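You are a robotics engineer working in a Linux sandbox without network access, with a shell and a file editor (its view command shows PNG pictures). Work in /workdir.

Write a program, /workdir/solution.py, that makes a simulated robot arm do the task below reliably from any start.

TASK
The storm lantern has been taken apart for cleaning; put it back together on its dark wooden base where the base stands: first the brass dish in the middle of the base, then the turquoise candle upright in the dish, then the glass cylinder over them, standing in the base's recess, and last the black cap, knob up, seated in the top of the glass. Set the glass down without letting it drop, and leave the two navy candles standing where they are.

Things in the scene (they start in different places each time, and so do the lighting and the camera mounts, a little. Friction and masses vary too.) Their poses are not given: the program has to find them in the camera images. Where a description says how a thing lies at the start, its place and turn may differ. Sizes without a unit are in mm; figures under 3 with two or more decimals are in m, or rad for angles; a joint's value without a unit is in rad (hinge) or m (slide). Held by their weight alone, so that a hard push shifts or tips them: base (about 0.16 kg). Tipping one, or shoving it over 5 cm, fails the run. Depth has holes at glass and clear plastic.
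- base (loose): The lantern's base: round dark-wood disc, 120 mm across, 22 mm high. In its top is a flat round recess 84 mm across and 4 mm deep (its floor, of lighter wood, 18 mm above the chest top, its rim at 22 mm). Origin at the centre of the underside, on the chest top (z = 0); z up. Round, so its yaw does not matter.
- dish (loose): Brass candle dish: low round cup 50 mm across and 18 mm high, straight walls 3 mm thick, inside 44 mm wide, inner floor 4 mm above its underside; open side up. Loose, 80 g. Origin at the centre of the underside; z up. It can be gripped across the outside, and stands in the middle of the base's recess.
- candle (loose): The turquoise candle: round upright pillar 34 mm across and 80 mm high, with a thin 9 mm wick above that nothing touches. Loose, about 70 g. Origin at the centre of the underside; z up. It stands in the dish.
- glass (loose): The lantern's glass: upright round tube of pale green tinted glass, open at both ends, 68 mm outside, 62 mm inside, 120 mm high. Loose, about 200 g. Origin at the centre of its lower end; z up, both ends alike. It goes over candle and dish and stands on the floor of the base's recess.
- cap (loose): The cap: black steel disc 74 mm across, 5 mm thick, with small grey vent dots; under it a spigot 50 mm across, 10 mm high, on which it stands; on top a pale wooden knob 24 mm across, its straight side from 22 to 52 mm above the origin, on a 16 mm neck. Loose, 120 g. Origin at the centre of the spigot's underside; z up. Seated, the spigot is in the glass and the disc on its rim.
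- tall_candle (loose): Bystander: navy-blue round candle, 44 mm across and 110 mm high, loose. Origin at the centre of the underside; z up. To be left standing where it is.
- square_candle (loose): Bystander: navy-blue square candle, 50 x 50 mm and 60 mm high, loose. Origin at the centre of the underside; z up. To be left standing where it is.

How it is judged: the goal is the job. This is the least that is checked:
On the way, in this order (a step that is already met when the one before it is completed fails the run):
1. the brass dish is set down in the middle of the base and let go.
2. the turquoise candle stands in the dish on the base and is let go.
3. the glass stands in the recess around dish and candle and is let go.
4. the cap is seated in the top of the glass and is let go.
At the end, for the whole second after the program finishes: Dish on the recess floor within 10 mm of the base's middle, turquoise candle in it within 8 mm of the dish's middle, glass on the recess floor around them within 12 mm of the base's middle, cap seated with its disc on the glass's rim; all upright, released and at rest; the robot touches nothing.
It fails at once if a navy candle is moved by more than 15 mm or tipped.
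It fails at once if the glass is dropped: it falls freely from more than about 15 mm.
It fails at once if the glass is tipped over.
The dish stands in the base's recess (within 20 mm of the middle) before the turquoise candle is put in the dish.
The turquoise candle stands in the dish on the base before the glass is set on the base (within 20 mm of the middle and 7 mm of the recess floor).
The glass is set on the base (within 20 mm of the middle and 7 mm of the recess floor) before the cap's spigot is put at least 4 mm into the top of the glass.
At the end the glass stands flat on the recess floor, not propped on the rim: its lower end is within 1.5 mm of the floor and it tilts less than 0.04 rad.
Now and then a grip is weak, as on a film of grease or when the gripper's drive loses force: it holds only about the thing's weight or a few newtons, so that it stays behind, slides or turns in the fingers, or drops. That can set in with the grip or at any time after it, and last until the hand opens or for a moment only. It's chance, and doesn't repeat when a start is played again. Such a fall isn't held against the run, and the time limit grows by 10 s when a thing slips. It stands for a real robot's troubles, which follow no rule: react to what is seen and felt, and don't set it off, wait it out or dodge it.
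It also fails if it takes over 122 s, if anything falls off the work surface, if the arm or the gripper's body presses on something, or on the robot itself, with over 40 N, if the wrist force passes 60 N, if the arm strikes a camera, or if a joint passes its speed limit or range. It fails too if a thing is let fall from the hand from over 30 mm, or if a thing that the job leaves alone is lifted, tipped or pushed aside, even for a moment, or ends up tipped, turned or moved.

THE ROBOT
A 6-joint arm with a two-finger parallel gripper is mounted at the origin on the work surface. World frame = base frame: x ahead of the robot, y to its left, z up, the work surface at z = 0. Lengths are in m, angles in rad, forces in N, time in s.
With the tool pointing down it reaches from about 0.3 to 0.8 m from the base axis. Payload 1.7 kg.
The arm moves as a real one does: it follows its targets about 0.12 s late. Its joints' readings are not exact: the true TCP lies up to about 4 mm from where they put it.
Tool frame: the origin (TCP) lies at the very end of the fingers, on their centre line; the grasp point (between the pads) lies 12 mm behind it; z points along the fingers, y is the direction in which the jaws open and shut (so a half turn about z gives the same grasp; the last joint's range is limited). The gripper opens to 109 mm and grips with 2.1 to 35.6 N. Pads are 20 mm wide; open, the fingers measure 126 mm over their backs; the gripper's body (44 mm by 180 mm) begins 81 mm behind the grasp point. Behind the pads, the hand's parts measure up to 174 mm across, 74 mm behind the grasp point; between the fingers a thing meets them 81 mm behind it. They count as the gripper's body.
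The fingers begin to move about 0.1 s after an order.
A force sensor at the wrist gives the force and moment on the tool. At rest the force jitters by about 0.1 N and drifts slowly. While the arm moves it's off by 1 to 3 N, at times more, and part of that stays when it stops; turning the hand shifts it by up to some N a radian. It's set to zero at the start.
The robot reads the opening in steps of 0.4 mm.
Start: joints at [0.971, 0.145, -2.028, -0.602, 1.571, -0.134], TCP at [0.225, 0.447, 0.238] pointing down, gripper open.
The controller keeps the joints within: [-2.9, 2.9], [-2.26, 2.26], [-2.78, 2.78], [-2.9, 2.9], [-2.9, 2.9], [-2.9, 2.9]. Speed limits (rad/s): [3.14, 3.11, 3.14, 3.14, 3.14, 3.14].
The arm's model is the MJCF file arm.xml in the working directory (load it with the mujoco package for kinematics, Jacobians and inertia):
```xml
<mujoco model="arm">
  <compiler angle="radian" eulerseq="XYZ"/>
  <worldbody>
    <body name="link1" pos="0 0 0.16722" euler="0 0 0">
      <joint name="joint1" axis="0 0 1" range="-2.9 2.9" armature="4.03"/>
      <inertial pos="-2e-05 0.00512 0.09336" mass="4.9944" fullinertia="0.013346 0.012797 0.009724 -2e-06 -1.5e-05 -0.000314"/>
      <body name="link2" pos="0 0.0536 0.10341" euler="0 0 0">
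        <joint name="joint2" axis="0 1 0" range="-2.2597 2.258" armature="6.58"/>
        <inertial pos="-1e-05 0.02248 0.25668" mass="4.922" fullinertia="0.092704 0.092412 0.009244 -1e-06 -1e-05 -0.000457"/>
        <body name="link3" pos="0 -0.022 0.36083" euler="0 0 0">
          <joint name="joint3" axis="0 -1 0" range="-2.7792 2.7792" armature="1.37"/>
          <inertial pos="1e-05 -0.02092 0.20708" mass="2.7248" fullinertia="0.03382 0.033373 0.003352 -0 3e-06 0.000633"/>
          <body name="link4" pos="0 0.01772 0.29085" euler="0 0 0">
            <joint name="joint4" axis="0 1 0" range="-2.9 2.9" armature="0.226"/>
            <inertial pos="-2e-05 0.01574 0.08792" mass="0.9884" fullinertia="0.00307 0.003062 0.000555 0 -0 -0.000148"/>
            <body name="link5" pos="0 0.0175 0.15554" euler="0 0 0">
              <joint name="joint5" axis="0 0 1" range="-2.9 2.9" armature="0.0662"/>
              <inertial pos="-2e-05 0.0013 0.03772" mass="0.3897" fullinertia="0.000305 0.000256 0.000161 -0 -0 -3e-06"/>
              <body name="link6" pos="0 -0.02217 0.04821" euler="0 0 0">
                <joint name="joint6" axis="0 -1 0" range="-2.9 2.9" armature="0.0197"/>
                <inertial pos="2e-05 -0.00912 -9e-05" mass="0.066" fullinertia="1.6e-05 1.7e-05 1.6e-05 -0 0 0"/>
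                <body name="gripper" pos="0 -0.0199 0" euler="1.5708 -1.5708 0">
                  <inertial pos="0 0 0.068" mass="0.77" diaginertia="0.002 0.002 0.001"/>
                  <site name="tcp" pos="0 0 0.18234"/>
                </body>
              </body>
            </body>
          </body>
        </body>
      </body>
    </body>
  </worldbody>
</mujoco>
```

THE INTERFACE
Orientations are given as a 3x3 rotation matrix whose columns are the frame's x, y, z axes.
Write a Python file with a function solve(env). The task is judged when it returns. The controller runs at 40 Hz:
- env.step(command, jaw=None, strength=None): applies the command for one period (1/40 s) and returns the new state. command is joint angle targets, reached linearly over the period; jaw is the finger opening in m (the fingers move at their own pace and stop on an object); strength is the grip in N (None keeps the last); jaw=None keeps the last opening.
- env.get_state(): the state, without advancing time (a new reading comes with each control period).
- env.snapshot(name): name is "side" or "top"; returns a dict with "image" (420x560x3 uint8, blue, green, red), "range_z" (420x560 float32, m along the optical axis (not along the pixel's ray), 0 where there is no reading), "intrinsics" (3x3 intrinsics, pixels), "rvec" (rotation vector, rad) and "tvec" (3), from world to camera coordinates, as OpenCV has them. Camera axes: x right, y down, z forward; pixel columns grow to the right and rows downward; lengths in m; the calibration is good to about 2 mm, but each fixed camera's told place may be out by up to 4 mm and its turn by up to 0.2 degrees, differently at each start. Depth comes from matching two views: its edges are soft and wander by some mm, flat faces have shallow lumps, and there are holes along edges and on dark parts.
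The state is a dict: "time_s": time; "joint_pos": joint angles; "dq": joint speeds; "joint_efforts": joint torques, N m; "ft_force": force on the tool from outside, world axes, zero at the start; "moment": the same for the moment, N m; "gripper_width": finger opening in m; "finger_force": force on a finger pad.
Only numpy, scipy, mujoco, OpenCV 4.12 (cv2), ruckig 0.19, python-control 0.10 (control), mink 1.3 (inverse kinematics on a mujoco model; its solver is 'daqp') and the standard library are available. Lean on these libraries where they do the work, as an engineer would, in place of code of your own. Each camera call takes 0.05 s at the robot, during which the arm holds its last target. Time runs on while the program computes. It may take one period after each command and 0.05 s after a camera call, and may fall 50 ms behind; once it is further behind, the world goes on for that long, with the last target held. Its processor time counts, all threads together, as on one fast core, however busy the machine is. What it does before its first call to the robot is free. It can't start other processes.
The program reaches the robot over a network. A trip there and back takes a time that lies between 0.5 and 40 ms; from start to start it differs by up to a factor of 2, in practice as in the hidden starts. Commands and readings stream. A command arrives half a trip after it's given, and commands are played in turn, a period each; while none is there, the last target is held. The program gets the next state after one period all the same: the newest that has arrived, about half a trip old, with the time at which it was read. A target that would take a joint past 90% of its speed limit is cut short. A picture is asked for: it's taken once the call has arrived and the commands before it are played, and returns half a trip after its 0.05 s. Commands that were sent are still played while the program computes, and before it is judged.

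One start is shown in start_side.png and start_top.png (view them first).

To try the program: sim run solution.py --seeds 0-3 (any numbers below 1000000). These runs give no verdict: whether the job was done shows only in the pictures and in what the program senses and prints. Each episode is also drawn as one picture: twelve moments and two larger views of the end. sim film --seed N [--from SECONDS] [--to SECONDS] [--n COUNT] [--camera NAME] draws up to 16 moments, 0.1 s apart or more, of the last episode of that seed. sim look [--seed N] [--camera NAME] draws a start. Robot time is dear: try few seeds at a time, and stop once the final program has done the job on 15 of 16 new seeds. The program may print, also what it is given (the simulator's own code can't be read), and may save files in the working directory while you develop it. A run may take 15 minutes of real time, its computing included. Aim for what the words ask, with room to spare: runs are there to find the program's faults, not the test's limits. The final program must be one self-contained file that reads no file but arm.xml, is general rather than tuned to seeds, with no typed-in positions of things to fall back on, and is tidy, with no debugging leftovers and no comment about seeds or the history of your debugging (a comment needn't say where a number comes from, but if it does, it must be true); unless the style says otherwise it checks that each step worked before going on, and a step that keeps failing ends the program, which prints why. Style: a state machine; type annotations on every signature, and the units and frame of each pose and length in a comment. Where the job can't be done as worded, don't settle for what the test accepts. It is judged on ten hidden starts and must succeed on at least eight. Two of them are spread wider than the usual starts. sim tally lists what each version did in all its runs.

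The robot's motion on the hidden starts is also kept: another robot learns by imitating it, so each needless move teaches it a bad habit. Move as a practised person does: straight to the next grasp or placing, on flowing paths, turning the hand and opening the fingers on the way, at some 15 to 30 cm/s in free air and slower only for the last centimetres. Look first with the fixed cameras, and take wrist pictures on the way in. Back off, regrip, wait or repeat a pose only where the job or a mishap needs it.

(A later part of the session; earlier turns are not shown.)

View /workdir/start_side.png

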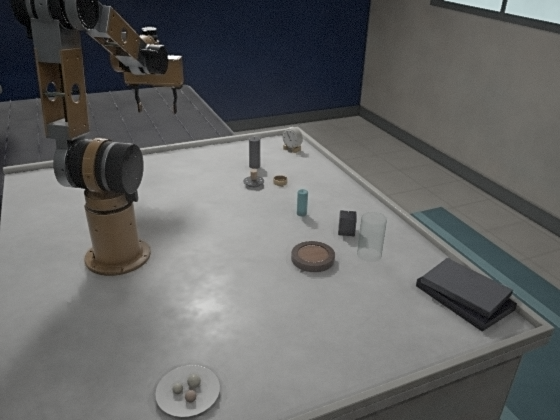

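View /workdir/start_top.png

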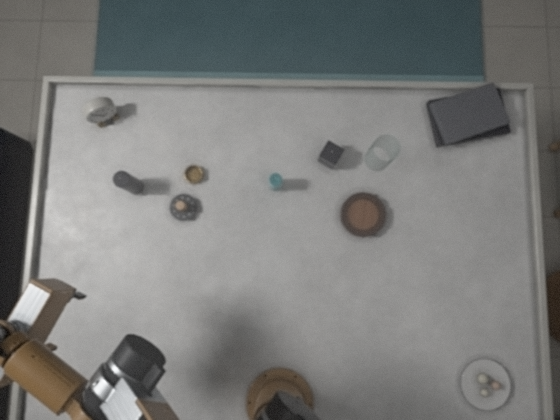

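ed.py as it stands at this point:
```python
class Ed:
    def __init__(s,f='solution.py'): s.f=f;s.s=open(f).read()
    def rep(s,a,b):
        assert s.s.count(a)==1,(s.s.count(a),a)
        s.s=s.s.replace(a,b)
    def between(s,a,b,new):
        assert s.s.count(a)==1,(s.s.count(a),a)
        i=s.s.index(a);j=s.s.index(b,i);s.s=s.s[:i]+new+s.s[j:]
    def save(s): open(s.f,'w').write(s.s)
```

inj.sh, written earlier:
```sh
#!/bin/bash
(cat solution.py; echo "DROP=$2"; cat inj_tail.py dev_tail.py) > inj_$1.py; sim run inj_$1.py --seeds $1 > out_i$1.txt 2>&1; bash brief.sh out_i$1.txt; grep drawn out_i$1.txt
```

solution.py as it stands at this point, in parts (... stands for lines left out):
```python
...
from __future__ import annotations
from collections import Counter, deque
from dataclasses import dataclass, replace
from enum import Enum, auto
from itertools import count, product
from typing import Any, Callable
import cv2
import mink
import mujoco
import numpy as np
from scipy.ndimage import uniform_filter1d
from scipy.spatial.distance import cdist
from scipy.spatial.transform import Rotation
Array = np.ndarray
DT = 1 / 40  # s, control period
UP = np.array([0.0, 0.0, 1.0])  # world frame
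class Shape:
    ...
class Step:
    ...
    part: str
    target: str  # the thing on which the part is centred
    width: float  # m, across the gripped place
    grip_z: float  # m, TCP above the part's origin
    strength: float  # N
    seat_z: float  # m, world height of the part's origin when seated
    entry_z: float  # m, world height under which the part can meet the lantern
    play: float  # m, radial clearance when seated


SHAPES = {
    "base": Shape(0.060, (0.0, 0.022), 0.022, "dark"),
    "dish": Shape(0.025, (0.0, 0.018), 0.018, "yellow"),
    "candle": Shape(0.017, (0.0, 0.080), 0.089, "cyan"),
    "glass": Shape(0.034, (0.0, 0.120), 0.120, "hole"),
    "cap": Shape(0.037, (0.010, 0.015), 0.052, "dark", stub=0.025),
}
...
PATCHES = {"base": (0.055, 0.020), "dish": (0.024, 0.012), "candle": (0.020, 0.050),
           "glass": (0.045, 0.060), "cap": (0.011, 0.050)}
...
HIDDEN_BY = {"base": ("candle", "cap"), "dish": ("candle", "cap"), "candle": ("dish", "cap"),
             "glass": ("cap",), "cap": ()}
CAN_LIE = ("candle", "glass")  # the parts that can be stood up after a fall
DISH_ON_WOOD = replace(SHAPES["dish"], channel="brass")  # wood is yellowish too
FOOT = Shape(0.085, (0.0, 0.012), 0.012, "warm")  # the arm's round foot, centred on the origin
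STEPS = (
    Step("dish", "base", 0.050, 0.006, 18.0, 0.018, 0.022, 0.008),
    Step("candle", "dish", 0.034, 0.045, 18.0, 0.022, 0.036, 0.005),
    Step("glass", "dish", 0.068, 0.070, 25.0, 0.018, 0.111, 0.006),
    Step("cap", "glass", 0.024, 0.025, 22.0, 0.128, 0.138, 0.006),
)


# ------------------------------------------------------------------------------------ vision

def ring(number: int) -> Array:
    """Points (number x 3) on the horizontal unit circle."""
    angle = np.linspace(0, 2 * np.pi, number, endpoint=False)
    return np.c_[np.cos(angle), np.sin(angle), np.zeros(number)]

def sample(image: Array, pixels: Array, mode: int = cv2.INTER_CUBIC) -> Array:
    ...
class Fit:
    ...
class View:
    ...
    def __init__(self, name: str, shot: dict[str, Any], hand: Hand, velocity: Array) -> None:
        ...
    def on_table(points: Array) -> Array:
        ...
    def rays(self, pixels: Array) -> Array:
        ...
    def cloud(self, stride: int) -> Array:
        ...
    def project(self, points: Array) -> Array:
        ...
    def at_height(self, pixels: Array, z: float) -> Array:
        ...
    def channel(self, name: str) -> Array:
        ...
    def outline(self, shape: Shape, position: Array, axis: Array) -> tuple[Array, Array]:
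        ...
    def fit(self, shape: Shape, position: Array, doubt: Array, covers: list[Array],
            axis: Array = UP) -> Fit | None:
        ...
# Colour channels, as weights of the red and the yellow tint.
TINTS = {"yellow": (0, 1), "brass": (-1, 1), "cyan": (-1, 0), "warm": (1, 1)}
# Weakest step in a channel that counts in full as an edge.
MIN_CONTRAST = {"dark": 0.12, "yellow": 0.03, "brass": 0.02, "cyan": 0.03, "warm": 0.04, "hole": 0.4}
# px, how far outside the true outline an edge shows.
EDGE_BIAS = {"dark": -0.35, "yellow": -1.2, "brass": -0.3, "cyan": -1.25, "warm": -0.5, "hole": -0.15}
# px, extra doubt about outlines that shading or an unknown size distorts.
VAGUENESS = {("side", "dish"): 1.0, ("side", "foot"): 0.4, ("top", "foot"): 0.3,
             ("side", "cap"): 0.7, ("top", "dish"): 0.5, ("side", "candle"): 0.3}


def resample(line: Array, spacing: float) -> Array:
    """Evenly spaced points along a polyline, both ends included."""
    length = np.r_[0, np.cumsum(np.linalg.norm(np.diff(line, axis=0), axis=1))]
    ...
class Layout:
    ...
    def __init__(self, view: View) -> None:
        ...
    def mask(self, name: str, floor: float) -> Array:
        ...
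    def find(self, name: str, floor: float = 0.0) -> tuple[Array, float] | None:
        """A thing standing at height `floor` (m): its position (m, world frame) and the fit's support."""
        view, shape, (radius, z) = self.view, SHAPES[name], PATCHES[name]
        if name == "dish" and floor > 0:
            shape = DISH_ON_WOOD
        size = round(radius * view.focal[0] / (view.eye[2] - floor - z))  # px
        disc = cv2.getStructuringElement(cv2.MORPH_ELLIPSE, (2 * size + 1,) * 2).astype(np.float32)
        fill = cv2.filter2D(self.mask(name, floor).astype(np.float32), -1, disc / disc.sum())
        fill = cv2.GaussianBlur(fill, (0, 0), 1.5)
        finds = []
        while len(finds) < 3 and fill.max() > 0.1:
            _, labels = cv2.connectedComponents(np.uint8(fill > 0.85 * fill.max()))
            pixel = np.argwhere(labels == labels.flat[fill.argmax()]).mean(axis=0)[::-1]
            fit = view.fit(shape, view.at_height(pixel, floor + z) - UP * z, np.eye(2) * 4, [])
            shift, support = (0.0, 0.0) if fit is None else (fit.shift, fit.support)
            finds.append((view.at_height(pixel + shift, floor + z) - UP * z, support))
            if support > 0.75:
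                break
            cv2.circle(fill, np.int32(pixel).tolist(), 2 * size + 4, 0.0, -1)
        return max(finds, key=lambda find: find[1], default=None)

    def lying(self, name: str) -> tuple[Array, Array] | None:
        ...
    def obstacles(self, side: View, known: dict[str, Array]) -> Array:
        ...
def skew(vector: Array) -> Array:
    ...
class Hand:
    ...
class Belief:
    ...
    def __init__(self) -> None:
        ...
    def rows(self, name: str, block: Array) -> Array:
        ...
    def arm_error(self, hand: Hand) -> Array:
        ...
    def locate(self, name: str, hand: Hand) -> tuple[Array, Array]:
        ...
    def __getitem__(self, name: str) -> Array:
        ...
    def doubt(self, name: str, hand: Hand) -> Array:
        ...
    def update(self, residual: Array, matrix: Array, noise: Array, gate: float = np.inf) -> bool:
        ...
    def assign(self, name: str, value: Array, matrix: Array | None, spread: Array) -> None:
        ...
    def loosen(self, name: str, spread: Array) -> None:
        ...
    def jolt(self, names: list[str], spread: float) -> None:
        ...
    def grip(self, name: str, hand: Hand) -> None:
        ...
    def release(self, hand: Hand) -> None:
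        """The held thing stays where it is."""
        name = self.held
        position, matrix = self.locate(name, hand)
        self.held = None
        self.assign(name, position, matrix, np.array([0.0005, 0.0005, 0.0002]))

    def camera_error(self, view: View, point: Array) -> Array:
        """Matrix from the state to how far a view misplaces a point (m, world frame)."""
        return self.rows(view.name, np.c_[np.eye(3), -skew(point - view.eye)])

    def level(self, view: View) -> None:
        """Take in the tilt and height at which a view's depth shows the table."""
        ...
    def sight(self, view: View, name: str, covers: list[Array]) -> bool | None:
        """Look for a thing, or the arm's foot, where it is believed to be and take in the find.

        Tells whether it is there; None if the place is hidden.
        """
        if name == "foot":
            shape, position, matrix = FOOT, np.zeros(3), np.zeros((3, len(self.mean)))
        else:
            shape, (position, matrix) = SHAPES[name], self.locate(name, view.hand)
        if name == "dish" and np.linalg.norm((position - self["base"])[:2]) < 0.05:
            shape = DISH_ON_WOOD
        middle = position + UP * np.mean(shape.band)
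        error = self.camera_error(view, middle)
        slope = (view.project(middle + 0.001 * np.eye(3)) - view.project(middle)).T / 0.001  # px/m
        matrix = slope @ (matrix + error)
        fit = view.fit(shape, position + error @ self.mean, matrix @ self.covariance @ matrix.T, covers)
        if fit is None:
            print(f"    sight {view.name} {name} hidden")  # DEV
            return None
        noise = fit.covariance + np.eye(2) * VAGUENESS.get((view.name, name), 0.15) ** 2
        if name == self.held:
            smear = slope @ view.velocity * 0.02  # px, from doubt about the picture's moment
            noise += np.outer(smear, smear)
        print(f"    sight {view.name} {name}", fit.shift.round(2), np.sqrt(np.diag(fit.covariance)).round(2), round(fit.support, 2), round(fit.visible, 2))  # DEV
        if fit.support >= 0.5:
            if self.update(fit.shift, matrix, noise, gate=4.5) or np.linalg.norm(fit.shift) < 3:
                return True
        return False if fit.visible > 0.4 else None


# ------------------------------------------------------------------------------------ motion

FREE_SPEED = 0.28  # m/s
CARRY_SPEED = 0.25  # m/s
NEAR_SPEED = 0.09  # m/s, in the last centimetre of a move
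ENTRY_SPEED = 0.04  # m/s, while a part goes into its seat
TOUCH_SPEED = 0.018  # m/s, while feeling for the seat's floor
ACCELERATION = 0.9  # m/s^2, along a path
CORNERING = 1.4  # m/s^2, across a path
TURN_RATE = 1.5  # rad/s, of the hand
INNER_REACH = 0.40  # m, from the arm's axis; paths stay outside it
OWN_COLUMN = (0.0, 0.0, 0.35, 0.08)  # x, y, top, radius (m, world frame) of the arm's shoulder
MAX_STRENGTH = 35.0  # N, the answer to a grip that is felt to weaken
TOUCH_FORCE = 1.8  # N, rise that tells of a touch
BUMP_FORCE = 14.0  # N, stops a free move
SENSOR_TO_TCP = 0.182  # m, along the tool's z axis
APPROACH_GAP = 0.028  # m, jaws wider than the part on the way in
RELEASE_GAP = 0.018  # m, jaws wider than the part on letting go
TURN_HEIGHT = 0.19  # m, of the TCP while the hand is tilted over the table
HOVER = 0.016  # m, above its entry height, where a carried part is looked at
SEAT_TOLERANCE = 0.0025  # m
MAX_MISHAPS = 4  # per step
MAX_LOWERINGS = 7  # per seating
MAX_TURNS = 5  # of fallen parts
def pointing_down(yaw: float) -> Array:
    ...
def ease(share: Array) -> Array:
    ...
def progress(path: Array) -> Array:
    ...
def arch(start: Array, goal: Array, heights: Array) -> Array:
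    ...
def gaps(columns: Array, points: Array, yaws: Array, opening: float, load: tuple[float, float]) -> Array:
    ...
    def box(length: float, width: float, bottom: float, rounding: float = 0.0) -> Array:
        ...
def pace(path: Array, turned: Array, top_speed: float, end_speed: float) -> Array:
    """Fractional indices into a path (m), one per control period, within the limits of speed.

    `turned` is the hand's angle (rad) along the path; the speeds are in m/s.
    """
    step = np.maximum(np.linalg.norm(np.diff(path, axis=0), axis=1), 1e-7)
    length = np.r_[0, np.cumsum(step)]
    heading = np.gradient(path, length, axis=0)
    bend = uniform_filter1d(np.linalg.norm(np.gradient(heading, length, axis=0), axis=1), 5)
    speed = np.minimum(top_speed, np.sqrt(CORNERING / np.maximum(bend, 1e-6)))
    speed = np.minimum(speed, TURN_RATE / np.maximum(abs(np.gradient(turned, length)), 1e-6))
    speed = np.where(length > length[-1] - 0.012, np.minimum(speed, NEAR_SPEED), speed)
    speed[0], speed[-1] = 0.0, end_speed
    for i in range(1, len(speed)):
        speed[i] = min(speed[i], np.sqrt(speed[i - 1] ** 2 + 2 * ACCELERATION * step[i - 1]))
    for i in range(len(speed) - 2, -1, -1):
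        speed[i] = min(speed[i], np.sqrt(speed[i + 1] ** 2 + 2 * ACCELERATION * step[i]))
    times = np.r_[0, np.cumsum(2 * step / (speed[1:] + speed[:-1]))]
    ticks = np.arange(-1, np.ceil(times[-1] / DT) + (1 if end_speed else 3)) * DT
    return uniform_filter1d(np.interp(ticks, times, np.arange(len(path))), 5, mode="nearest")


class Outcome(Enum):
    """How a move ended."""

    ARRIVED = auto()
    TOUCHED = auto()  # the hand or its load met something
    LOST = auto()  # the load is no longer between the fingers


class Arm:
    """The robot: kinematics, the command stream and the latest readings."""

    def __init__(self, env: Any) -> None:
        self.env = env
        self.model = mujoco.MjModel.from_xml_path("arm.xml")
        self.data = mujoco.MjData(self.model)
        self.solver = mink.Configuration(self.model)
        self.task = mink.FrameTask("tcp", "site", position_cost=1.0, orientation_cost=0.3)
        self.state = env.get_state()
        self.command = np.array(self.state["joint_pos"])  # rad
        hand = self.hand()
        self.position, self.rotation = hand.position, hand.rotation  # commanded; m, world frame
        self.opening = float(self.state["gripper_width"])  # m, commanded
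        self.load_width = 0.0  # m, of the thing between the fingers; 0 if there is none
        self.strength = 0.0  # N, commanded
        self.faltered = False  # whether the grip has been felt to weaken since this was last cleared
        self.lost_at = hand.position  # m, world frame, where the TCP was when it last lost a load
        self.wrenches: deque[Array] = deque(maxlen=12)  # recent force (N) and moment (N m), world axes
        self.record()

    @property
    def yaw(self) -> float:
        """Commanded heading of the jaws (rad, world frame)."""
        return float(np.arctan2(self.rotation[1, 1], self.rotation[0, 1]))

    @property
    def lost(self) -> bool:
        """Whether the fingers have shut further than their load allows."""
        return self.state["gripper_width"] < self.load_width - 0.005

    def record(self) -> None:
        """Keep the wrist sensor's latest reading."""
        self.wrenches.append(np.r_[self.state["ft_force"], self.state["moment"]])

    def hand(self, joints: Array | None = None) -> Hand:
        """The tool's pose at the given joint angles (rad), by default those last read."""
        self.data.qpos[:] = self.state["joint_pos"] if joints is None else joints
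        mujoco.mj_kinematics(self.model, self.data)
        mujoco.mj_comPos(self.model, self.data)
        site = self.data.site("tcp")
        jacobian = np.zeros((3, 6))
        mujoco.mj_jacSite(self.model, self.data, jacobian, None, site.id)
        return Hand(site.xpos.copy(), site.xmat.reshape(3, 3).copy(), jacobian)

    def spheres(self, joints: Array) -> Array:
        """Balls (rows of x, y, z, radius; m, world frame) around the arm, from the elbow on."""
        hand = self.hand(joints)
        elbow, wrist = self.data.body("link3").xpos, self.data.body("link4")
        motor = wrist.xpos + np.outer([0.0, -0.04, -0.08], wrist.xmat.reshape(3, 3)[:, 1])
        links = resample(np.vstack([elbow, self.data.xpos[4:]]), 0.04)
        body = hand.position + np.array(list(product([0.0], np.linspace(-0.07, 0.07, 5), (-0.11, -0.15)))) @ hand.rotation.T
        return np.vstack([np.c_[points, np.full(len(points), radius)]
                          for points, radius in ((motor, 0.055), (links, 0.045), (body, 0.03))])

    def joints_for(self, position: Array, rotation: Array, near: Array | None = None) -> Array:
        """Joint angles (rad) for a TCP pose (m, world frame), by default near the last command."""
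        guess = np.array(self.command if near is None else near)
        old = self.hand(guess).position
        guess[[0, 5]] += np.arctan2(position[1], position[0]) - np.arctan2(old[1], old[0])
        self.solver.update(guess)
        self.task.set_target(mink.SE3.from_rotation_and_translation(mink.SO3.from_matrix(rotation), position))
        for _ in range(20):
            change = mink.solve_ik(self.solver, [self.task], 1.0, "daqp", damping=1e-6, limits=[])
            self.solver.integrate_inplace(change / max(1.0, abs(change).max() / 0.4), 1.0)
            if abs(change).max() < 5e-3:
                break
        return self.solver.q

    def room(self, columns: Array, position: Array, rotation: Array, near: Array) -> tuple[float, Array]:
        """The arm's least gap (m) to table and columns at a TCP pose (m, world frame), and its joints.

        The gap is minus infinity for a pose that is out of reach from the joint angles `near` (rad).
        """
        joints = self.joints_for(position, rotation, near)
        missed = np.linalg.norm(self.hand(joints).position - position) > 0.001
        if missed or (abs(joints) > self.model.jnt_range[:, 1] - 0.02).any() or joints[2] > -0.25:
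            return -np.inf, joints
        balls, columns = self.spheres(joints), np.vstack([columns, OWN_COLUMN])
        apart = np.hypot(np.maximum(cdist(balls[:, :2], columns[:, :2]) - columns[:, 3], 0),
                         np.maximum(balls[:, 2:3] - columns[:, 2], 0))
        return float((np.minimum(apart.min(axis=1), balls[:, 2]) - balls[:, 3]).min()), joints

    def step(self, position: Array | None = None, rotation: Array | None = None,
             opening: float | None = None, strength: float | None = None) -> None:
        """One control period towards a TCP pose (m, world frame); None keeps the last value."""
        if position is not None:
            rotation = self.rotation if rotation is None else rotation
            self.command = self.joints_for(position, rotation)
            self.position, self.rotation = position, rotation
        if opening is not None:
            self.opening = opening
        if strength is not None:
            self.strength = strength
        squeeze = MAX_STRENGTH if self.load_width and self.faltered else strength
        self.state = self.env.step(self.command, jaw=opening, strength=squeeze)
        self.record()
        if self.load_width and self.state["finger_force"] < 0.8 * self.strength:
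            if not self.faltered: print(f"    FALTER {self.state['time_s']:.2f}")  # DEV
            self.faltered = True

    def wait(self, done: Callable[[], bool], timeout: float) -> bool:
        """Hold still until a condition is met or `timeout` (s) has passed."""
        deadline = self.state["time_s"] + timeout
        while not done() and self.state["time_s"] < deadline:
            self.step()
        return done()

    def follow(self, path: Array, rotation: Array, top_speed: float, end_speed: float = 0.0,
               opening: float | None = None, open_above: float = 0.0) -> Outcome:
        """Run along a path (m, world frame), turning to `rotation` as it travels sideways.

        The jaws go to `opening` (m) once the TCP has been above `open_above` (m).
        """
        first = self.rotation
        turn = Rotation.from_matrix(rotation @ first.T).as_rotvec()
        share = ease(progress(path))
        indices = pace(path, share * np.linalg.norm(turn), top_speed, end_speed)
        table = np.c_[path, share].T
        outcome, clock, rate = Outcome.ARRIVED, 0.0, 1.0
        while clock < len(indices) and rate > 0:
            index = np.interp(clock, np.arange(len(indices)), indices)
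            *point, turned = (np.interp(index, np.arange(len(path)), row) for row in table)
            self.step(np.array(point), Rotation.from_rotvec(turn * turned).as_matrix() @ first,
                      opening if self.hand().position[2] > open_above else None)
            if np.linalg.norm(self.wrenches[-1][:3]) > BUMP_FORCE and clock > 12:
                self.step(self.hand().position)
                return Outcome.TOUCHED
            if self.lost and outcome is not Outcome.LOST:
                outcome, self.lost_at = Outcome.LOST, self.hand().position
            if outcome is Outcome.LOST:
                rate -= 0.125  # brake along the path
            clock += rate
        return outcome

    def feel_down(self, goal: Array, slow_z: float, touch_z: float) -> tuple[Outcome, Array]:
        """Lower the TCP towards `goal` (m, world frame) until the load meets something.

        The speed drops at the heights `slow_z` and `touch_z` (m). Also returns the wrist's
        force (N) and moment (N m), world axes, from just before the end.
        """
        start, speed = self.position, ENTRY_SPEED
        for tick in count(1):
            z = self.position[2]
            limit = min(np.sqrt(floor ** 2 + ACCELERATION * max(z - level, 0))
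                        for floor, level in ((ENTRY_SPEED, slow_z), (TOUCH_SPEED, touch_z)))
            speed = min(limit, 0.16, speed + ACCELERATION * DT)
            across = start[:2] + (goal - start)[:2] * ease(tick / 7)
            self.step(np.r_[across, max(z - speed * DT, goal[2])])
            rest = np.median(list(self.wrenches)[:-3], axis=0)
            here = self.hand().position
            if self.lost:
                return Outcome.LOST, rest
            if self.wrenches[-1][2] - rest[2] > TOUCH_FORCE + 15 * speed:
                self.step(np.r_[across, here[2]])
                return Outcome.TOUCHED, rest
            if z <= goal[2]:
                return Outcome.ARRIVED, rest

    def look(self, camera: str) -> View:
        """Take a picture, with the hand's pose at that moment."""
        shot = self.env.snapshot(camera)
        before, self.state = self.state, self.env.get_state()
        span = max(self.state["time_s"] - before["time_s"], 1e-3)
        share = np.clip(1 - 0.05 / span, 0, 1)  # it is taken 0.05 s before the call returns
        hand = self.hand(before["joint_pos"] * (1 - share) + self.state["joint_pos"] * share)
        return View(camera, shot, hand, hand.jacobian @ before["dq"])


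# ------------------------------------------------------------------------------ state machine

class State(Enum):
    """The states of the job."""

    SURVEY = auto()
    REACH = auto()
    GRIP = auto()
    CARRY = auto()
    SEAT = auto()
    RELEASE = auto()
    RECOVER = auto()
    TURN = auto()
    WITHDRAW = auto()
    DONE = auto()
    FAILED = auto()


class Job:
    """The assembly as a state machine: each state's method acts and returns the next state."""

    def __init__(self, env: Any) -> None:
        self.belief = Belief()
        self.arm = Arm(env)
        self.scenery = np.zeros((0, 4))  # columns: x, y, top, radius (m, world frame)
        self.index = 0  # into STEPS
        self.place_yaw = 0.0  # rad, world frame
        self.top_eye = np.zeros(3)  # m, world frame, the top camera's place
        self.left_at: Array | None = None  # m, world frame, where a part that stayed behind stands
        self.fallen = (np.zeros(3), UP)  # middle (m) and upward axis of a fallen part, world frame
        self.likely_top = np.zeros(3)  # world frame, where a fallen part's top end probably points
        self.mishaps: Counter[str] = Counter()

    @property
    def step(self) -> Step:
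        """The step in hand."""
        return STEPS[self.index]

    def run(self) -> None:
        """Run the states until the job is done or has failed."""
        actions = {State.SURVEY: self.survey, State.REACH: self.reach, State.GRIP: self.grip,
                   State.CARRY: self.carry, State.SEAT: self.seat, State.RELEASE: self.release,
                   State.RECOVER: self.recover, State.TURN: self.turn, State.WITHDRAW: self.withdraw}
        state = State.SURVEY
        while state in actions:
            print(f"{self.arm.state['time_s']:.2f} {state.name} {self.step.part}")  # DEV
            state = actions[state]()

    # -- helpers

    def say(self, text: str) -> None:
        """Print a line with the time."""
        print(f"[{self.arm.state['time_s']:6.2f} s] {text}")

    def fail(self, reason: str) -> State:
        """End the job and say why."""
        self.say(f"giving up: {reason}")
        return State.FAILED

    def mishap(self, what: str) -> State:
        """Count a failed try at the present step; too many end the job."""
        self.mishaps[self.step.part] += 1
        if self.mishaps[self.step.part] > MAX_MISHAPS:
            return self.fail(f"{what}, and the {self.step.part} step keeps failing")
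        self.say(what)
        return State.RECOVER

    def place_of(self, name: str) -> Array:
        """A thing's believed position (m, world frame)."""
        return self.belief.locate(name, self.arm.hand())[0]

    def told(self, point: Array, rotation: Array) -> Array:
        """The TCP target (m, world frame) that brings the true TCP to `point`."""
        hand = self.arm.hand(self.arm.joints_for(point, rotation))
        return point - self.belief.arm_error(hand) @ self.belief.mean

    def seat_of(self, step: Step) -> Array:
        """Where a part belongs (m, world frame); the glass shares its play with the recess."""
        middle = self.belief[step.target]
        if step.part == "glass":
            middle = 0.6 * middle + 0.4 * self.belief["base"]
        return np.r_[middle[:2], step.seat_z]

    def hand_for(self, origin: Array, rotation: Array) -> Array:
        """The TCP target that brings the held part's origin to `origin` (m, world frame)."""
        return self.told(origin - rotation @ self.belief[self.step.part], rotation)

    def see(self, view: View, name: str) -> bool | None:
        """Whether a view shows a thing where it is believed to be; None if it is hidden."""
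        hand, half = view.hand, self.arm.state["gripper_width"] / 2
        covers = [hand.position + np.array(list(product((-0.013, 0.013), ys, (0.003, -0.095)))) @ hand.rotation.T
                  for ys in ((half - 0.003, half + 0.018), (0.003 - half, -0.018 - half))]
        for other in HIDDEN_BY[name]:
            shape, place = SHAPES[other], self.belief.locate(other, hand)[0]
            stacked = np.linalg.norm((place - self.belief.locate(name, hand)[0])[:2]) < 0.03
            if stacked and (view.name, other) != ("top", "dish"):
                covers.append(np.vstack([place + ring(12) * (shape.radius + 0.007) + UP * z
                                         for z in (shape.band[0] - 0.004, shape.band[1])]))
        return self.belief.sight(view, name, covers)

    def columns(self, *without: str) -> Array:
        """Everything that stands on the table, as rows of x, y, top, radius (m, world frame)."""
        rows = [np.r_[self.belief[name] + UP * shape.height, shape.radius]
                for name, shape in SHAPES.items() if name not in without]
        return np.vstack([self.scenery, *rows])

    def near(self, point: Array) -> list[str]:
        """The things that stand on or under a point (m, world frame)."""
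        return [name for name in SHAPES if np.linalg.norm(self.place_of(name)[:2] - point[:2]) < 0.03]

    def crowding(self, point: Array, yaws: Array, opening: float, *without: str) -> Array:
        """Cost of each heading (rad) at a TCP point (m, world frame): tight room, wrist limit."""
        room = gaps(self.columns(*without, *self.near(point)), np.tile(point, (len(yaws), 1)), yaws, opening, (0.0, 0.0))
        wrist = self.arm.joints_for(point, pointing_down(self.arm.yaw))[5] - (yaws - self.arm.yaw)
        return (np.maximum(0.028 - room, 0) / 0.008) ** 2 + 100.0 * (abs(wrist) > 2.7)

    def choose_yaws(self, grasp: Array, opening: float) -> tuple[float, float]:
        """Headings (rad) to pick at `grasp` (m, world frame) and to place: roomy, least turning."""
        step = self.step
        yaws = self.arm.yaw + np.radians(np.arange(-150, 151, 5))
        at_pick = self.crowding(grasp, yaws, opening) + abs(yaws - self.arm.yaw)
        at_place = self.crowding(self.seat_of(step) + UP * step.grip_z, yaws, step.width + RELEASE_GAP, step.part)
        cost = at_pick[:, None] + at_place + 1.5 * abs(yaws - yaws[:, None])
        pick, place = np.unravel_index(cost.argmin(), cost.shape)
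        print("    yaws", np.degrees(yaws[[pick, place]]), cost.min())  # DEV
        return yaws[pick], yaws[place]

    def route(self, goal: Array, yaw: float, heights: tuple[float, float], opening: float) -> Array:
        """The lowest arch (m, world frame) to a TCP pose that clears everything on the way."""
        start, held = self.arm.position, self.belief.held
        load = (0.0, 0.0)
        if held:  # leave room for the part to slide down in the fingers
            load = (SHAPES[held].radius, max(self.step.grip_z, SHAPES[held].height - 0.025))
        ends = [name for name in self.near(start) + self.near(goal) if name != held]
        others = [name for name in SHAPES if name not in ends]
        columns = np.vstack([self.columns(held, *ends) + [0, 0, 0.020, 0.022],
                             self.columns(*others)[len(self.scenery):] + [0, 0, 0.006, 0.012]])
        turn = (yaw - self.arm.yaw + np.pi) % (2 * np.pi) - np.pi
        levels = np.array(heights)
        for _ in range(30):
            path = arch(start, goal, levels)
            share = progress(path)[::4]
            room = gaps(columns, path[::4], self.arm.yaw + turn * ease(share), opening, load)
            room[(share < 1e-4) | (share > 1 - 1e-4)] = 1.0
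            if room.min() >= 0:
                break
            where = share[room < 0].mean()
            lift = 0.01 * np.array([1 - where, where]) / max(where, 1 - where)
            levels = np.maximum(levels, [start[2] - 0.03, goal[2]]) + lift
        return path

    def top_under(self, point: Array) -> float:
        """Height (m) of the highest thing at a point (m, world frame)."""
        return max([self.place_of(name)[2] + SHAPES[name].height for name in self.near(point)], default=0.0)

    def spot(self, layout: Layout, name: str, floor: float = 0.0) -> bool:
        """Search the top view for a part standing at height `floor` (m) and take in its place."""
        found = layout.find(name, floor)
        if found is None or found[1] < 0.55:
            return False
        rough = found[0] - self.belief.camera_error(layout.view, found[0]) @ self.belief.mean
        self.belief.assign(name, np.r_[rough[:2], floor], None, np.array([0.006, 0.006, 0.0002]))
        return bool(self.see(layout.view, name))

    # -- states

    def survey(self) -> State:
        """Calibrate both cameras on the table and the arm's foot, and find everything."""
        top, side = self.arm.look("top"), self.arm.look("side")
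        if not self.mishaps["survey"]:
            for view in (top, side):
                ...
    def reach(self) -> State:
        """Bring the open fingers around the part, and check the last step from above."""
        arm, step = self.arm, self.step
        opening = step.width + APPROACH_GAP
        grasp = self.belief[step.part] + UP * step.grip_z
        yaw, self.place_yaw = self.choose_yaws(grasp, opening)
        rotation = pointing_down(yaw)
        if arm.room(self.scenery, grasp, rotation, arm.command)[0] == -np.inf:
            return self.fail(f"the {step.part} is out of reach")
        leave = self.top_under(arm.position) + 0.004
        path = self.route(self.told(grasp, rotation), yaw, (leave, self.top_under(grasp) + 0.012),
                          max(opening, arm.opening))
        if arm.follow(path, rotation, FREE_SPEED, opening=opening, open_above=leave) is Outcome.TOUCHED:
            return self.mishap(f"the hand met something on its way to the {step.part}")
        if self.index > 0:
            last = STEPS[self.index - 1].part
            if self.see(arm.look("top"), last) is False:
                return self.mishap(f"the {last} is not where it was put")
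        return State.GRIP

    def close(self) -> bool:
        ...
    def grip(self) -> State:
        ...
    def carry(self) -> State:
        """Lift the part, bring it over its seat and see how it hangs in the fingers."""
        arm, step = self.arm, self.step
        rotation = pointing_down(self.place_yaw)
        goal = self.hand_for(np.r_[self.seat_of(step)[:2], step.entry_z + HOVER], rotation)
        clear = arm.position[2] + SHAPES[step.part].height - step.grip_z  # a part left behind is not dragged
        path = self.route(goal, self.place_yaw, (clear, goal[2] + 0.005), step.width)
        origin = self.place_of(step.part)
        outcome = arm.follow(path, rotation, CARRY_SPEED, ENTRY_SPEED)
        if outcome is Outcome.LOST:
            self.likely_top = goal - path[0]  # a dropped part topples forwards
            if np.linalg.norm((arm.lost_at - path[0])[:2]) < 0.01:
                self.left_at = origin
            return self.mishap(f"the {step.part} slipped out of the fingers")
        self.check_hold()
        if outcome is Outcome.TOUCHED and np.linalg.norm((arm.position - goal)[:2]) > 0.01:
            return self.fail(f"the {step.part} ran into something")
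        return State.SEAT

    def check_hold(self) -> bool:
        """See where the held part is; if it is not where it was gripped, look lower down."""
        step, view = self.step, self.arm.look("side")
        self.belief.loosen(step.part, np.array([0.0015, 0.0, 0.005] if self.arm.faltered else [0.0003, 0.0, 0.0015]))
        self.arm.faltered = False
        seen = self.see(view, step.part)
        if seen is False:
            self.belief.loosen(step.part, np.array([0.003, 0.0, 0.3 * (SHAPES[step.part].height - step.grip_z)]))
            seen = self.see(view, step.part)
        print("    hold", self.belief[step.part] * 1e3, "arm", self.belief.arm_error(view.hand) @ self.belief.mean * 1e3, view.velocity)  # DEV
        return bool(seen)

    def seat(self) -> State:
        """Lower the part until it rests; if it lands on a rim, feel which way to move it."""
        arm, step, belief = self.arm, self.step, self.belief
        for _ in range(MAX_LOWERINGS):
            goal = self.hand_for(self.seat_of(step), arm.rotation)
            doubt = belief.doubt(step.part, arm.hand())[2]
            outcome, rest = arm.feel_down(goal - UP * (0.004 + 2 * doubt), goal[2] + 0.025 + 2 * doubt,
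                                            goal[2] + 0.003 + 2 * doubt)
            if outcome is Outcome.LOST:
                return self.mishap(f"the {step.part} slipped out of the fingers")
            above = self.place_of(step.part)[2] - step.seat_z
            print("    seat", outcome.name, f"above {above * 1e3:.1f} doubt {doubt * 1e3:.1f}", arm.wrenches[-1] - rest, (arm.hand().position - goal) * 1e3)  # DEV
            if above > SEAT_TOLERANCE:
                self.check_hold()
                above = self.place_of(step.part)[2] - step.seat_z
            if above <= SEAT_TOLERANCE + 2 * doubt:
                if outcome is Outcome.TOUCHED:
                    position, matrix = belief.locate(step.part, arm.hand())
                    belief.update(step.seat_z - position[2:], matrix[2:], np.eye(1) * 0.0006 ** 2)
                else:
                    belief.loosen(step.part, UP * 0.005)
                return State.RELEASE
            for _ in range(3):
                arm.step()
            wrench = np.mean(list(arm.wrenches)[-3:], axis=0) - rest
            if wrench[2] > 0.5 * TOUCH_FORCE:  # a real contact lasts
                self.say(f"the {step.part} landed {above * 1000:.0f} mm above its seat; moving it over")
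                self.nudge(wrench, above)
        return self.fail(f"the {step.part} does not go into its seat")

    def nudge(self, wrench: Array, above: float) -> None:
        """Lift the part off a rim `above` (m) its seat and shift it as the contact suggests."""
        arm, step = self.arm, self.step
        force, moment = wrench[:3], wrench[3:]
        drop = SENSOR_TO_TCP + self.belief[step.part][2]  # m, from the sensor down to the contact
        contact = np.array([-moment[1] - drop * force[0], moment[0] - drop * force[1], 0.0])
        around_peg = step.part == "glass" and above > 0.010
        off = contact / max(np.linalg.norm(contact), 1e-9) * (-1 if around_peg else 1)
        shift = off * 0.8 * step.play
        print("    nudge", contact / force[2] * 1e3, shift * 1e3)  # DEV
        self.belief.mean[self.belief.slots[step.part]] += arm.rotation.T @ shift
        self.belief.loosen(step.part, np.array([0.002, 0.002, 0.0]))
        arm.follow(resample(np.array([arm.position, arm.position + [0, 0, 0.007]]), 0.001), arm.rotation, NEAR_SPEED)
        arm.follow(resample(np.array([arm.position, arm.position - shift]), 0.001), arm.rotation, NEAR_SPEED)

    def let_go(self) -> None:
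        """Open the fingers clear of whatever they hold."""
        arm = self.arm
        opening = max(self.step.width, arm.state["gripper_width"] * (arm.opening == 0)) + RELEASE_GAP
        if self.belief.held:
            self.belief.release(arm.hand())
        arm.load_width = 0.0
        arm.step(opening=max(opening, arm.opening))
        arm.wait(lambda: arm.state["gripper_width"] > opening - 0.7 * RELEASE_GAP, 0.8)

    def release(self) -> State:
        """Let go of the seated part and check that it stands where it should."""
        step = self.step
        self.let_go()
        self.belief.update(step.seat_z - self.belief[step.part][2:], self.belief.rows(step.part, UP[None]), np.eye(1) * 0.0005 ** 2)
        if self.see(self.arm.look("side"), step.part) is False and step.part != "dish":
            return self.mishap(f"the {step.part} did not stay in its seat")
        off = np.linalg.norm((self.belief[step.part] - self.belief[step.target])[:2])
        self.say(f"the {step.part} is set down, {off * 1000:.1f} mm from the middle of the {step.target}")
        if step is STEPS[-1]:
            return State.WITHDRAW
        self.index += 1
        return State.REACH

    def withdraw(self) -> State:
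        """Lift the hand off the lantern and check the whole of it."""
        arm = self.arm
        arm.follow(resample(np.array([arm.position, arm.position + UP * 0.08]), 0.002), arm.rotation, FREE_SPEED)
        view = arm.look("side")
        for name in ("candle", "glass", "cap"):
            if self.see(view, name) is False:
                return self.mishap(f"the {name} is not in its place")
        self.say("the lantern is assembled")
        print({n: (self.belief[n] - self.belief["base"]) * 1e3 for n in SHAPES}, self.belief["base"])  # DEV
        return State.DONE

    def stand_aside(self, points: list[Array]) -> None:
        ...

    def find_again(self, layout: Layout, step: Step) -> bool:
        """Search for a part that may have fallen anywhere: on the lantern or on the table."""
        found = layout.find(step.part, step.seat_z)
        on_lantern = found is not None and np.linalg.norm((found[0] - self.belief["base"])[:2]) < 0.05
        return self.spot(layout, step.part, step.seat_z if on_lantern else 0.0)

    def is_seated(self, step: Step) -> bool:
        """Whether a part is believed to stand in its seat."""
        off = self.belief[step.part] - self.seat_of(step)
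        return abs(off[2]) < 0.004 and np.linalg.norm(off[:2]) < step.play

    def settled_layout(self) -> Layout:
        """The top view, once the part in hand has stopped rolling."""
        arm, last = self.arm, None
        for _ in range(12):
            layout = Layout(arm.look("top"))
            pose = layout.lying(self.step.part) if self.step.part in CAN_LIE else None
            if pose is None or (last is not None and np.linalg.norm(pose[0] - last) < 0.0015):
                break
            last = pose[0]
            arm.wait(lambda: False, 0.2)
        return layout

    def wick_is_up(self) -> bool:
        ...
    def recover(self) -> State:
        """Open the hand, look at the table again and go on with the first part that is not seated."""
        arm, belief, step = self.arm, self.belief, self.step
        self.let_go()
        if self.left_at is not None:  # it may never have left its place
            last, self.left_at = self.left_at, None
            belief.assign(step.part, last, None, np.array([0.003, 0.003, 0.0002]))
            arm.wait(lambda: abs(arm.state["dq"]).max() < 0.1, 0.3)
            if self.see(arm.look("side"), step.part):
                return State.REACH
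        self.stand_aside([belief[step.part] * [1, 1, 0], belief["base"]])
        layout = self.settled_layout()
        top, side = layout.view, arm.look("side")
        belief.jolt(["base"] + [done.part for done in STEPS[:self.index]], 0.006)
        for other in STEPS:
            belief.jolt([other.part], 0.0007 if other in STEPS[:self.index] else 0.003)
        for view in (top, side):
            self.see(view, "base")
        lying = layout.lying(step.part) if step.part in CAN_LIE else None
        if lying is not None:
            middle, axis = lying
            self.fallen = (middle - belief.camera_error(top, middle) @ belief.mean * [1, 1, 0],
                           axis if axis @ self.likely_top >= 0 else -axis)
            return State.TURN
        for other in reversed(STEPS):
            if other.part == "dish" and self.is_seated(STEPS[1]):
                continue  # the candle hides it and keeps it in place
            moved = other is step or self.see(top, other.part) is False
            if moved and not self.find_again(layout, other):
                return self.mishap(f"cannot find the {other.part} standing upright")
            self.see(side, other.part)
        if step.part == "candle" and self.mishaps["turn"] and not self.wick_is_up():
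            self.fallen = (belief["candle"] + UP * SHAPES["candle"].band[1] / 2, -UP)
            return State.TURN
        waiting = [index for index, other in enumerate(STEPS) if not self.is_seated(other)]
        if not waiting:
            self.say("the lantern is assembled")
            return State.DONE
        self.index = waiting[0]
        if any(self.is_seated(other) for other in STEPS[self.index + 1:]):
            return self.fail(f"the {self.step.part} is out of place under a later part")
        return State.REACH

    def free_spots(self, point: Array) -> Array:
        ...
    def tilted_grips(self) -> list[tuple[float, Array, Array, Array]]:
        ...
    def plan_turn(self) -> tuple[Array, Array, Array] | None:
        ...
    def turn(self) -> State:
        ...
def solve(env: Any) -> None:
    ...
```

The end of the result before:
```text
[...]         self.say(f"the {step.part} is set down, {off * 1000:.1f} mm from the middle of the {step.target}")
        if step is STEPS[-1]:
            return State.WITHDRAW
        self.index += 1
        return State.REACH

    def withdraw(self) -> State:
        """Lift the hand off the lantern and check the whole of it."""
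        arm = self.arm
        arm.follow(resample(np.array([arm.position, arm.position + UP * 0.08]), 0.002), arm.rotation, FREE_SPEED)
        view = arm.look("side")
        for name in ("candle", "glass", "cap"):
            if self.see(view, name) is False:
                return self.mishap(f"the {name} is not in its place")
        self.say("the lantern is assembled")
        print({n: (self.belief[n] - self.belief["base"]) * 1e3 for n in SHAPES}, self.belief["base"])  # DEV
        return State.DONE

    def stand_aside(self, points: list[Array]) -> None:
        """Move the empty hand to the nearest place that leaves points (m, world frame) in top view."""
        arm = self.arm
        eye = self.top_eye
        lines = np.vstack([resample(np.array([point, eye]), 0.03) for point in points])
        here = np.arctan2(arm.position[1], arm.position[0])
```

```bash
cd /workdir; python - <<'E'
from ed import Ed
e=Ed()
e.rep('''            shape = DISH_ON_WOOD
        middle''','''            if view.name == "side":
                return None  # too dim there to tell from the wood
            shape = DISH_ON_WOOD
        middle''')
e.rep('("side", "dish"): 1.0','("side", "dish"): 0.8')
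e.rep("    play: float  # m, radial clearance when seated\n","    play: float  # m, how far from the middle of its seat it may stand\n    rims: tuple[float, ...]  # m above the seat, edges on which it can land by mistake\n")
e.between('STEPS = (','# ------------------------------------------------------------------------------------ vision','''STEPS = (
    Step("dish", "base", width=0.050, grip_z=0.006, strength=18.0,
         seat_z=0.018, entry_z=0.022, play=0.005, rims=()),
    Step("candle", "dish", width=0.034, grip_z=0.045, strength=18.0,
         seat_z=0.022, entry_z=0.036, play=0.005, rims=(0.014,)),
    Step("glass", "dish", width=0.068, grip_z=0.070, strength=25.0,
         seat_z=0.018, entry_z=0.111, play=0.006, rims=(0.018, 0.084)),
    Step("cap", "glass", width=0.024, grip_z=0.025, strength=22.0,
         seat_z=0.128, entry_z=0.138, play=0.006, rims=(0.010,)),
)
RECESS_PLAY = 0.008  # m, radial clearance of the glass in the base's recess


''')
e.rep("speed = min(limit, 0.16, speed + ACCELERATION * DT)","speed = min(limit, ENTRY_SPEED if self.faltered else LOWER_SPEED, speed + ACCELERATION * DT)")
e.rep("NEAR_SPEED =","LOWER_SPEED = 0.16  # m/s, of the glass down over the candle\nNEAR_SPEED =")
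e.between('''        self.check_hold()
        if outcome is Outcome.TOUCHED and''','    def check_hold','''        if outcome is Outcome.TOUCHED and np.linalg.norm((arm.position - goal)[:2]) > 0.01:
            return self.mishap(f"the {step.part} met something on its way", then=State.CARRY)
        self.check_hold()
        return State.SEAT

''')
e.between('    def mishap(self','    def place_of','''    def mishap(self, what: str, then: State = State.RECOVER) -> State:
        """Count a failed try at the present step; too many end the job."""
        self.mishaps[self.step.part] += 1
        if self.mishaps[self.step.part] > MAX_MISHAPS:
            return self.fail(f"{what}, and the {self.step.part} step keeps failing")
        self.say(what)
        return then

''')
e.between('    def check_hold','    def nudge(','''    def check_hold(self) -> bool:
        """See where the held part is, which may have slid down; tells whether it was seen."""
        arm, step = self.arm, self.step
        view = arm.look("side")
        slide = [0.0015, 0.0, 0.005] if arm.faltered else [0.0003, 0.0, 0.0015]  # m, tool frame
        self.belief.loosen(step.part, np.array(slide))
        arm.faltered = False
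        seen = self.see(view, step.part)
        if seen is False:
            depth = SHAPES[step.part].height - step.grip_z  # m, the furthest it can slide
            self.belief.loosen(step.part, np.array([0.003, 0.0, 0.3 * depth]))
            seen = self.see(view, step.part)
        print("    hold", self.belief[step.part] * 1e3, "arm", self.belief.arm_error(view.hand) @ self.belief.mean * 1e3, view.velocity)  # DEV
        return bool(seen)

    def over_seat(self) -> float:
        """How high (m) the held part is believed to be above its seat."""
        return self.place_of(self.step.part)[2] - self.step.seat_z

    def is_blocked(self) -> bool:
        """Whether a touch came from a rim, rather than from a part that hangs low in the fingers."""
        if self.over_seat() <= SEAT_TOLERANCE:
            return False
        seen = self.check_hold()
        above, doubt = self.over_seat(), self.belief.doubt(self.step.part, self.arm.hand())[2]
        at_rim = any(abs(above - rim) < 0.003 for rim in self.step.rims)
        return above > SEAT_TOLERANCE + 2 * doubt and (seen or at_rim)

    def seat(self) -> State:
        """Lower the part until it rests; if it lands on a rim, feel which way to move it."""
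        arm, step, belief = self.arm, self.step, self.belief
        for _ in range(MAX_LOWERINGS):
            goal = self.hand_for(self.seat_of(step), arm.rotation)
            margin = 0.003 + 2 * belief.doubt(step.part, arm.hand())[2]  # m, along z
            outcome, rest = arm.feel_down(goal - UP * (margin + 0.001), goal[2] + margin + 0.022, goal[2] + margin)
            if outcome is Outcome.LOST:
                return self.mishap(f"the {step.part} slipped out of the fingers")
            print("    seat", outcome.name, f"above {self.over_seat() * 1e3:.1f} margin {margin * 1e3:.1f}", arm.wrenches[-1] - rest, (arm.hand().position - goal) * 1e3)  # DEV
            if not self.is_blocked():  # a weak grip may slide on without a clear touch
                belief.loosen(step.part, UP * max(abs(self.over_seat()) - SEAT_TOLERANCE, 0.0))
                belief.rests_at(step.part, step.seat_z, arm.hand())
                return State.RELEASE
            arm.wait(lambda: False, 0.07)
            wrench = np.mean(list(arm.wrenches)[-3:], axis=0) - rest
            if wrench[2] > 0.5 * TOUCH_FORCE:  # a real contact lasts
                self.say(f"the {step.part} landed {self.over_seat() * 1000:.0f} mm too high; moving it over")
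                self.nudge(wrench)
        return self.fail(f"the {step.part} does not go into its seat")

''')
e.between('    def nudge(','    def let_go','''    def nudge(self, wrench: Array) -> None:
        """Lift the part off a rim and shift it as the contact's force and moment (world axes) suggest."""
        arm, step = self.arm, self.step
        force, moment = wrench[:3], wrench[3:]
        drop = SENSOR_TO_TCP + self.belief[step.part][2]  # m, from the sensor down to the contact
        contact = np.array([-moment[1] - drop * force[0], moment[0] - drop * force[1], 0.0])
        over_peg = step.part == "glass" and self.over_seat() > 0.010  # the other parts go into holes
        off = contact / max(np.linalg.norm(contact), 1e-9) * 0.8 * step.play * (-1 if over_peg else 1)
        print("    nudge", contact / force[2] * 1e3, off * 1e3)  # DEV
        self.belief.mean[self.belief.slots[step.part]] += arm.rotation.T @ off
        self.belief.loosen(step.part, np.array([0.002, 0.002, 0.0]))
        arm.shift(UP * 0.007, NEAR_SPEED)
        arm.shift(-off, NEAR_SPEED)

''')
e.rep("        arm.follow(resample(np.array([arm.position, arm.position + UP * 0.08]), 0.002), arm.rotation, FREE_SPEED)\n","        arm.shift(UP * 0.07, FREE_SPEED)\n")
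e.rep('''    def feel_down(''','''    def shift(self, offset: Array, speed: float) -> None:
        """Move the TCP in a straight line by `offset` (m, world frame) at up to `speed` (m/s)."""
        self.follow(resample(np.array([self.position, self.position + offset]), 0.001), self.rotation, speed)

    def feel_down(''')
e.rep('''    def camera_error(self''','''    def rests_at(self, name: str, z: float, hand: Hand) -> None:
        """Take in that a thing stands on a floor at height z (m)."""
        position, matrix = self.locate(name, hand)
        self.update(z - position[2:], matrix[2:], np.eye(1) * 0.0005 ** 2)

    def camera_error(self''')
e.between('''        self.belief.update(step.seat_z - self.belief[step.part][2:]''','''        off = np''','''        if not self.confirm(self.arm.look("side"), step):
            return self.mishap(f"the {step.part} did not stay in its seat")
''')
e.rep('''        if self.index > 0:
            last = STEPS[self.index - 1].part
            if self.see(arm.look("top"), last) is False:
                return self.mishap(f"the {last} is not where it was put")
''','''        if self.index > 0 and not self.confirm(arm.look("top"), STEPS[self.index - 1]):
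            return self.mishap(f"the {STEPS[self.index - 1].part} is not where it was put")
''')
e.rep('''        for name in ("candle", "glass", "cap"):
            if self.see(view, name) is False:
                return self.mishap(f"the {name} is not in its place")
''','''        for step in STEPS[1:]:
            if not self.confirm(view, step):
                return self.mishap(f"the {step.part} is not in its place")
''')
e.between('    def is_seated(','    def settled_layout','')
e.rep('''    # -- states
''','''    def is_seated(self, step: Step, slack: float = 0.0) -> bool:
        """Whether a part is believed to stand in its seat, give or take `slack` (m)."""
        position = self.belief[step.part]
        off = position - self.seat_of(step)
        if step.part == "glass" and np.linalg.norm((position - self.belief["base"])[:2]) > RECESS_PLAY:
            return False
        return abs(off[2]) < 0.004 and np.linalg.norm(off[:2]) < step.play + slack

    def confirm(self, view: View, step: Step) -> bool:
        """Whether a part that was felt to reach its seat is still there, as far as a view shows."""
        return self.see(view, step.part) is not False and self.is_seated(step, SEAT_TOLERANCE)

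    # -- states
''')
e.rep("if other.part == \"dish\" and self.is_seated(STEPS[1]):","if other.part == \"dish\" and self.is_seated(STEPS[1], SEAT_TOLERANCE):")
e.rep('''        waiting = [index for index, other in enumerate(STEPS) if not self.is_seated(other)]''','''        seated = [self.is_seated(other, SEAT_TOLERANCE if 0 < index < self.index else 0.0)
                  for index, other in enumerate(STEPS)]
        seated[0] = seated[0] or (seated[1] and self.is_seated(STEPS[0], 0.004))''')
e.rep('''        if not waiting:
''','''        if all(seated):
''')
e.rep("self.index = waiting[0]","self.index = seated.index(False)")
e.rep("if any(self.is_seated(other) for other in STEPS[self.index + 1:]):","if any(seated[self.index:]):")
e.rep('''        seated = [self.is_seated(other, SEAT_TOLERANCE if 0 < index < self.index else 0.0)
                  for index, other in enumerate(STEPS)]
        seated[0] = seated[0] or (seated[1] and self.is_seated(STEPS[0], 0.004))''','''        seated = [self.is_seated(other, SEAT_TOLERANCE * (other in STEPS[:self.index])) for other in STEPS]''')
e.save()
E
cat >> inj_tail.py <<'E'
_s2=Job.seat
def _s3(self):
    part=self.step.part
    if part in LATE:
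        t=LATE.pop(part);env=self.arm.env;orig=env.step;t0=self.arm.state['time_s']+t;w=self.step.width;st={'k':0}
        def step(c,jaw=None,strength=None):
            if env.get_state()['time_s']>t0:
                st['k']+=1
                if st['k']==1: jaw=w+0.004;print('INJECT',part,self.arm.hand().position)
                if st['k']==8: jaw=jaw or 0.0;env.step=orig
            return orig(c,jaw=jaw,strength=strength)
        env.step=step
    return _s2(self)
Job.seat=_s3
E
./inj.sh 22-23 "{};OFF={};LATE={'dish':-1,'candle':-1,'glass':-1,'cap':-1}"
```

```text
seed 22: ran (82.89 s, 0.97 s of it while the program computed)
  peaks : {'wrist_N': 23.76, 'joint_speed': 0.77}
    INJECT dish [ 0.5673 -0.34    0.0527]
        FALTER 5.56
    [  5.81 s] the dish slipped out of the fingers
    5.81 RECOVER dish
        FALTER 11.87
    INJECT candle [ 0.5675 -0.3396  0.1001]
        FALTER 12.77
        seat TOUCHED above 20.6 margin 7.6 [-4.113   3.0861 17.5137  0.7057  0.9549  0.0036] [ 1.5326 -0.6556 20.5643]
    [ 13.43 s] the candle is set down, 2.7 mm from the middle of the dish
        FALTER 17.12
    [ 17.73 s] the glass slipped out of the fingers
    17.73 RECOVER glass
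    INJECT glass [ 0.5681 -0.34    0.202 ]
        FALTER 23.17
        seat TOUCHED above 107.4 margin 5.4 [-0.1212  0.3413  3.528   0.0008 -0.03   -0.0047] [  1.4141  -1.0954 107.3649]
        FALTER 23.29
    [ 23.34 s] the glass landed 85 mm too high; moving it over
        nudge [ -4.8167 -31.6582   0.    ] [ 0.722   4.7454 -0.    ]
    [ 23.87 s] the glass slipped out of the fingers
    23.87 RECOVER glass
    27.00 TURN glass
    [ 27.00 s] the glass is not upright; turning it
        turn [ 0.7351 -0.159   0.034 ] [ 0.9433 -0.332  -0.    ] [-0.  0. -1.] [ 0.  0. -1.] [ 0.5488 -0.1113  0.034 ]
    33.43 RECOVER glass
    36.19 TURN glass
    [ 36.19 s] the glass is not upright; turning it
        turn [ 0.5483 -0.1128  0.034 ] [ 0.9433 -0.3321 -0.    ] [-0.667   0.2348 -0.7071] [-0.5368 -0.4602 -0.7071] [0.5572 0.0559 0.06  ]
    42.72 RECOVER glass
    [ 49.62 s] the fingers did not shut on the candle as they should
    49.62 RECOVER candle
    53.23 TURN candle
    [ 53.23 s] the candle is not upright; turning it
        turn [0.6416 0.1213 0.0175] [-0.9999 -0.0143  0.    ] [ 0.  0. -1.] [ 0.  0. -1.] [0.5158 0.2181 0.017 ]
    60.91 RECOVER candle
    63.34 TURN candle
    [ 63.34 s] the candle is not upright; turning it
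        turn [0.5195 0.2232 0.017 ] [0.5376 0.8432 0.    ] [-0.2688 -0.4216 -0.866 ] [-0.7683 -0.3997 -0.5   ] [0.341  0.2091 0.04  ]
    70.00 RECOVER candle
        relief 0.006316472418515172
    72.78 TURN candle
    [ 72.78 s] the candle is not upright; turning it
        turn [0.3422 0.2099 0.04  ] [-0. -0. -1.] [-0.7071 -0.     -0.7071] [ 0.      0.7071 -0.7071] [0.3168 0.3606 0.017 ]
    78.93 RECOVER candle
    81.52 TURN candle
    [ 81.52 s] giving up: the candle has fallen over and cannot be stood up
    LOG logs/1799218060065758532.pkl
seed 23: ran (51.33 s, 0.78 s of it while the program computed)
  peaks : {'wrist_N': 24.93, 'joint_speed': 0.56}
    INJECT dish [ 0.4097 -0.3917  0.0509]
        FALTER 6.10
    [  6.35 s] the dish slipped out of the fingers
    6.35 RECOVER dish
    INJECT candle [ 0.4099 -0.3957  0.1016]
        FALTER 15.52
        seat TOUCHED above 27.0 margin 5.7 [ 0.2705 -0.1591  0.7666 -0.0024 -0.0303  0.004 ] [ 1.2675 -0.1275 27.011 ]
    [ 15.94 s] the candle is set down, 1.2 mm from the middle of the dish
    INJECT glass [ 0.4103 -0.3923  0.203 ]
        FALTER 25.10
        seat TOUCHED above 106.7 margin 5.6 [-0.2511 -0.1437  3.8386 -0.0346 -0.0282 -0.0009] [  2.1812  -0.1632 106.7275]
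        FALTER 25.23
    [ 25.27 s] the glass landed 91 mm too high; moving it over
        nudge [-23.1241  -6.5291   0.    ] [ 4.6194  1.3043 -0.    ]
    [ 25.80 s] the glass slipped out of the fingers
    25.80 RECOVER glass
    28.38 TURN glass
    [ 28.38 s] the glass is not upright; turning it
        turn [ 0.533  -0.4859  0.034 ] [-0.7455  0.6665  0.    ] [ 0. -0. -1.] [ 0.  0. -1.] [ 0.526 -0.192  0.034]
    35.59 RECOVER glass
    38.42 TURN glass
    [ 38.42 s] the glass is not upright; turning it
        turn [ 0.5327 -0.1948  0.034 ] [ 0.9863 -0.1649 -0.    ] [ 0.4932 -0.0824 -0.866 ] [-0.1428 -0.8542 -0.5   ] [ 0.4704 -0.0954  0.06  ]
    44.79 RECOVER glass
    [ 47.12 s] cannot find the candle standing upright
    47.12 RECOVER glass
    [ 48.07 s] cannot find the candle standing upright
    48.07 RECOVER glass
    [ 49.00 s] cannot find the candle standing upright
    49.00 RECOVER glass
    [ 49.92 s] giving up: cannot find the candle standing upright, and the glass step keeps failing
    LOG logs/1799217986545181712.pkl
2 run
seed 22 drawn, picture: /workdir/pics/film_38_22.png
seed 23 drawn, picture: /workdir/pics/film_38_23.png
```

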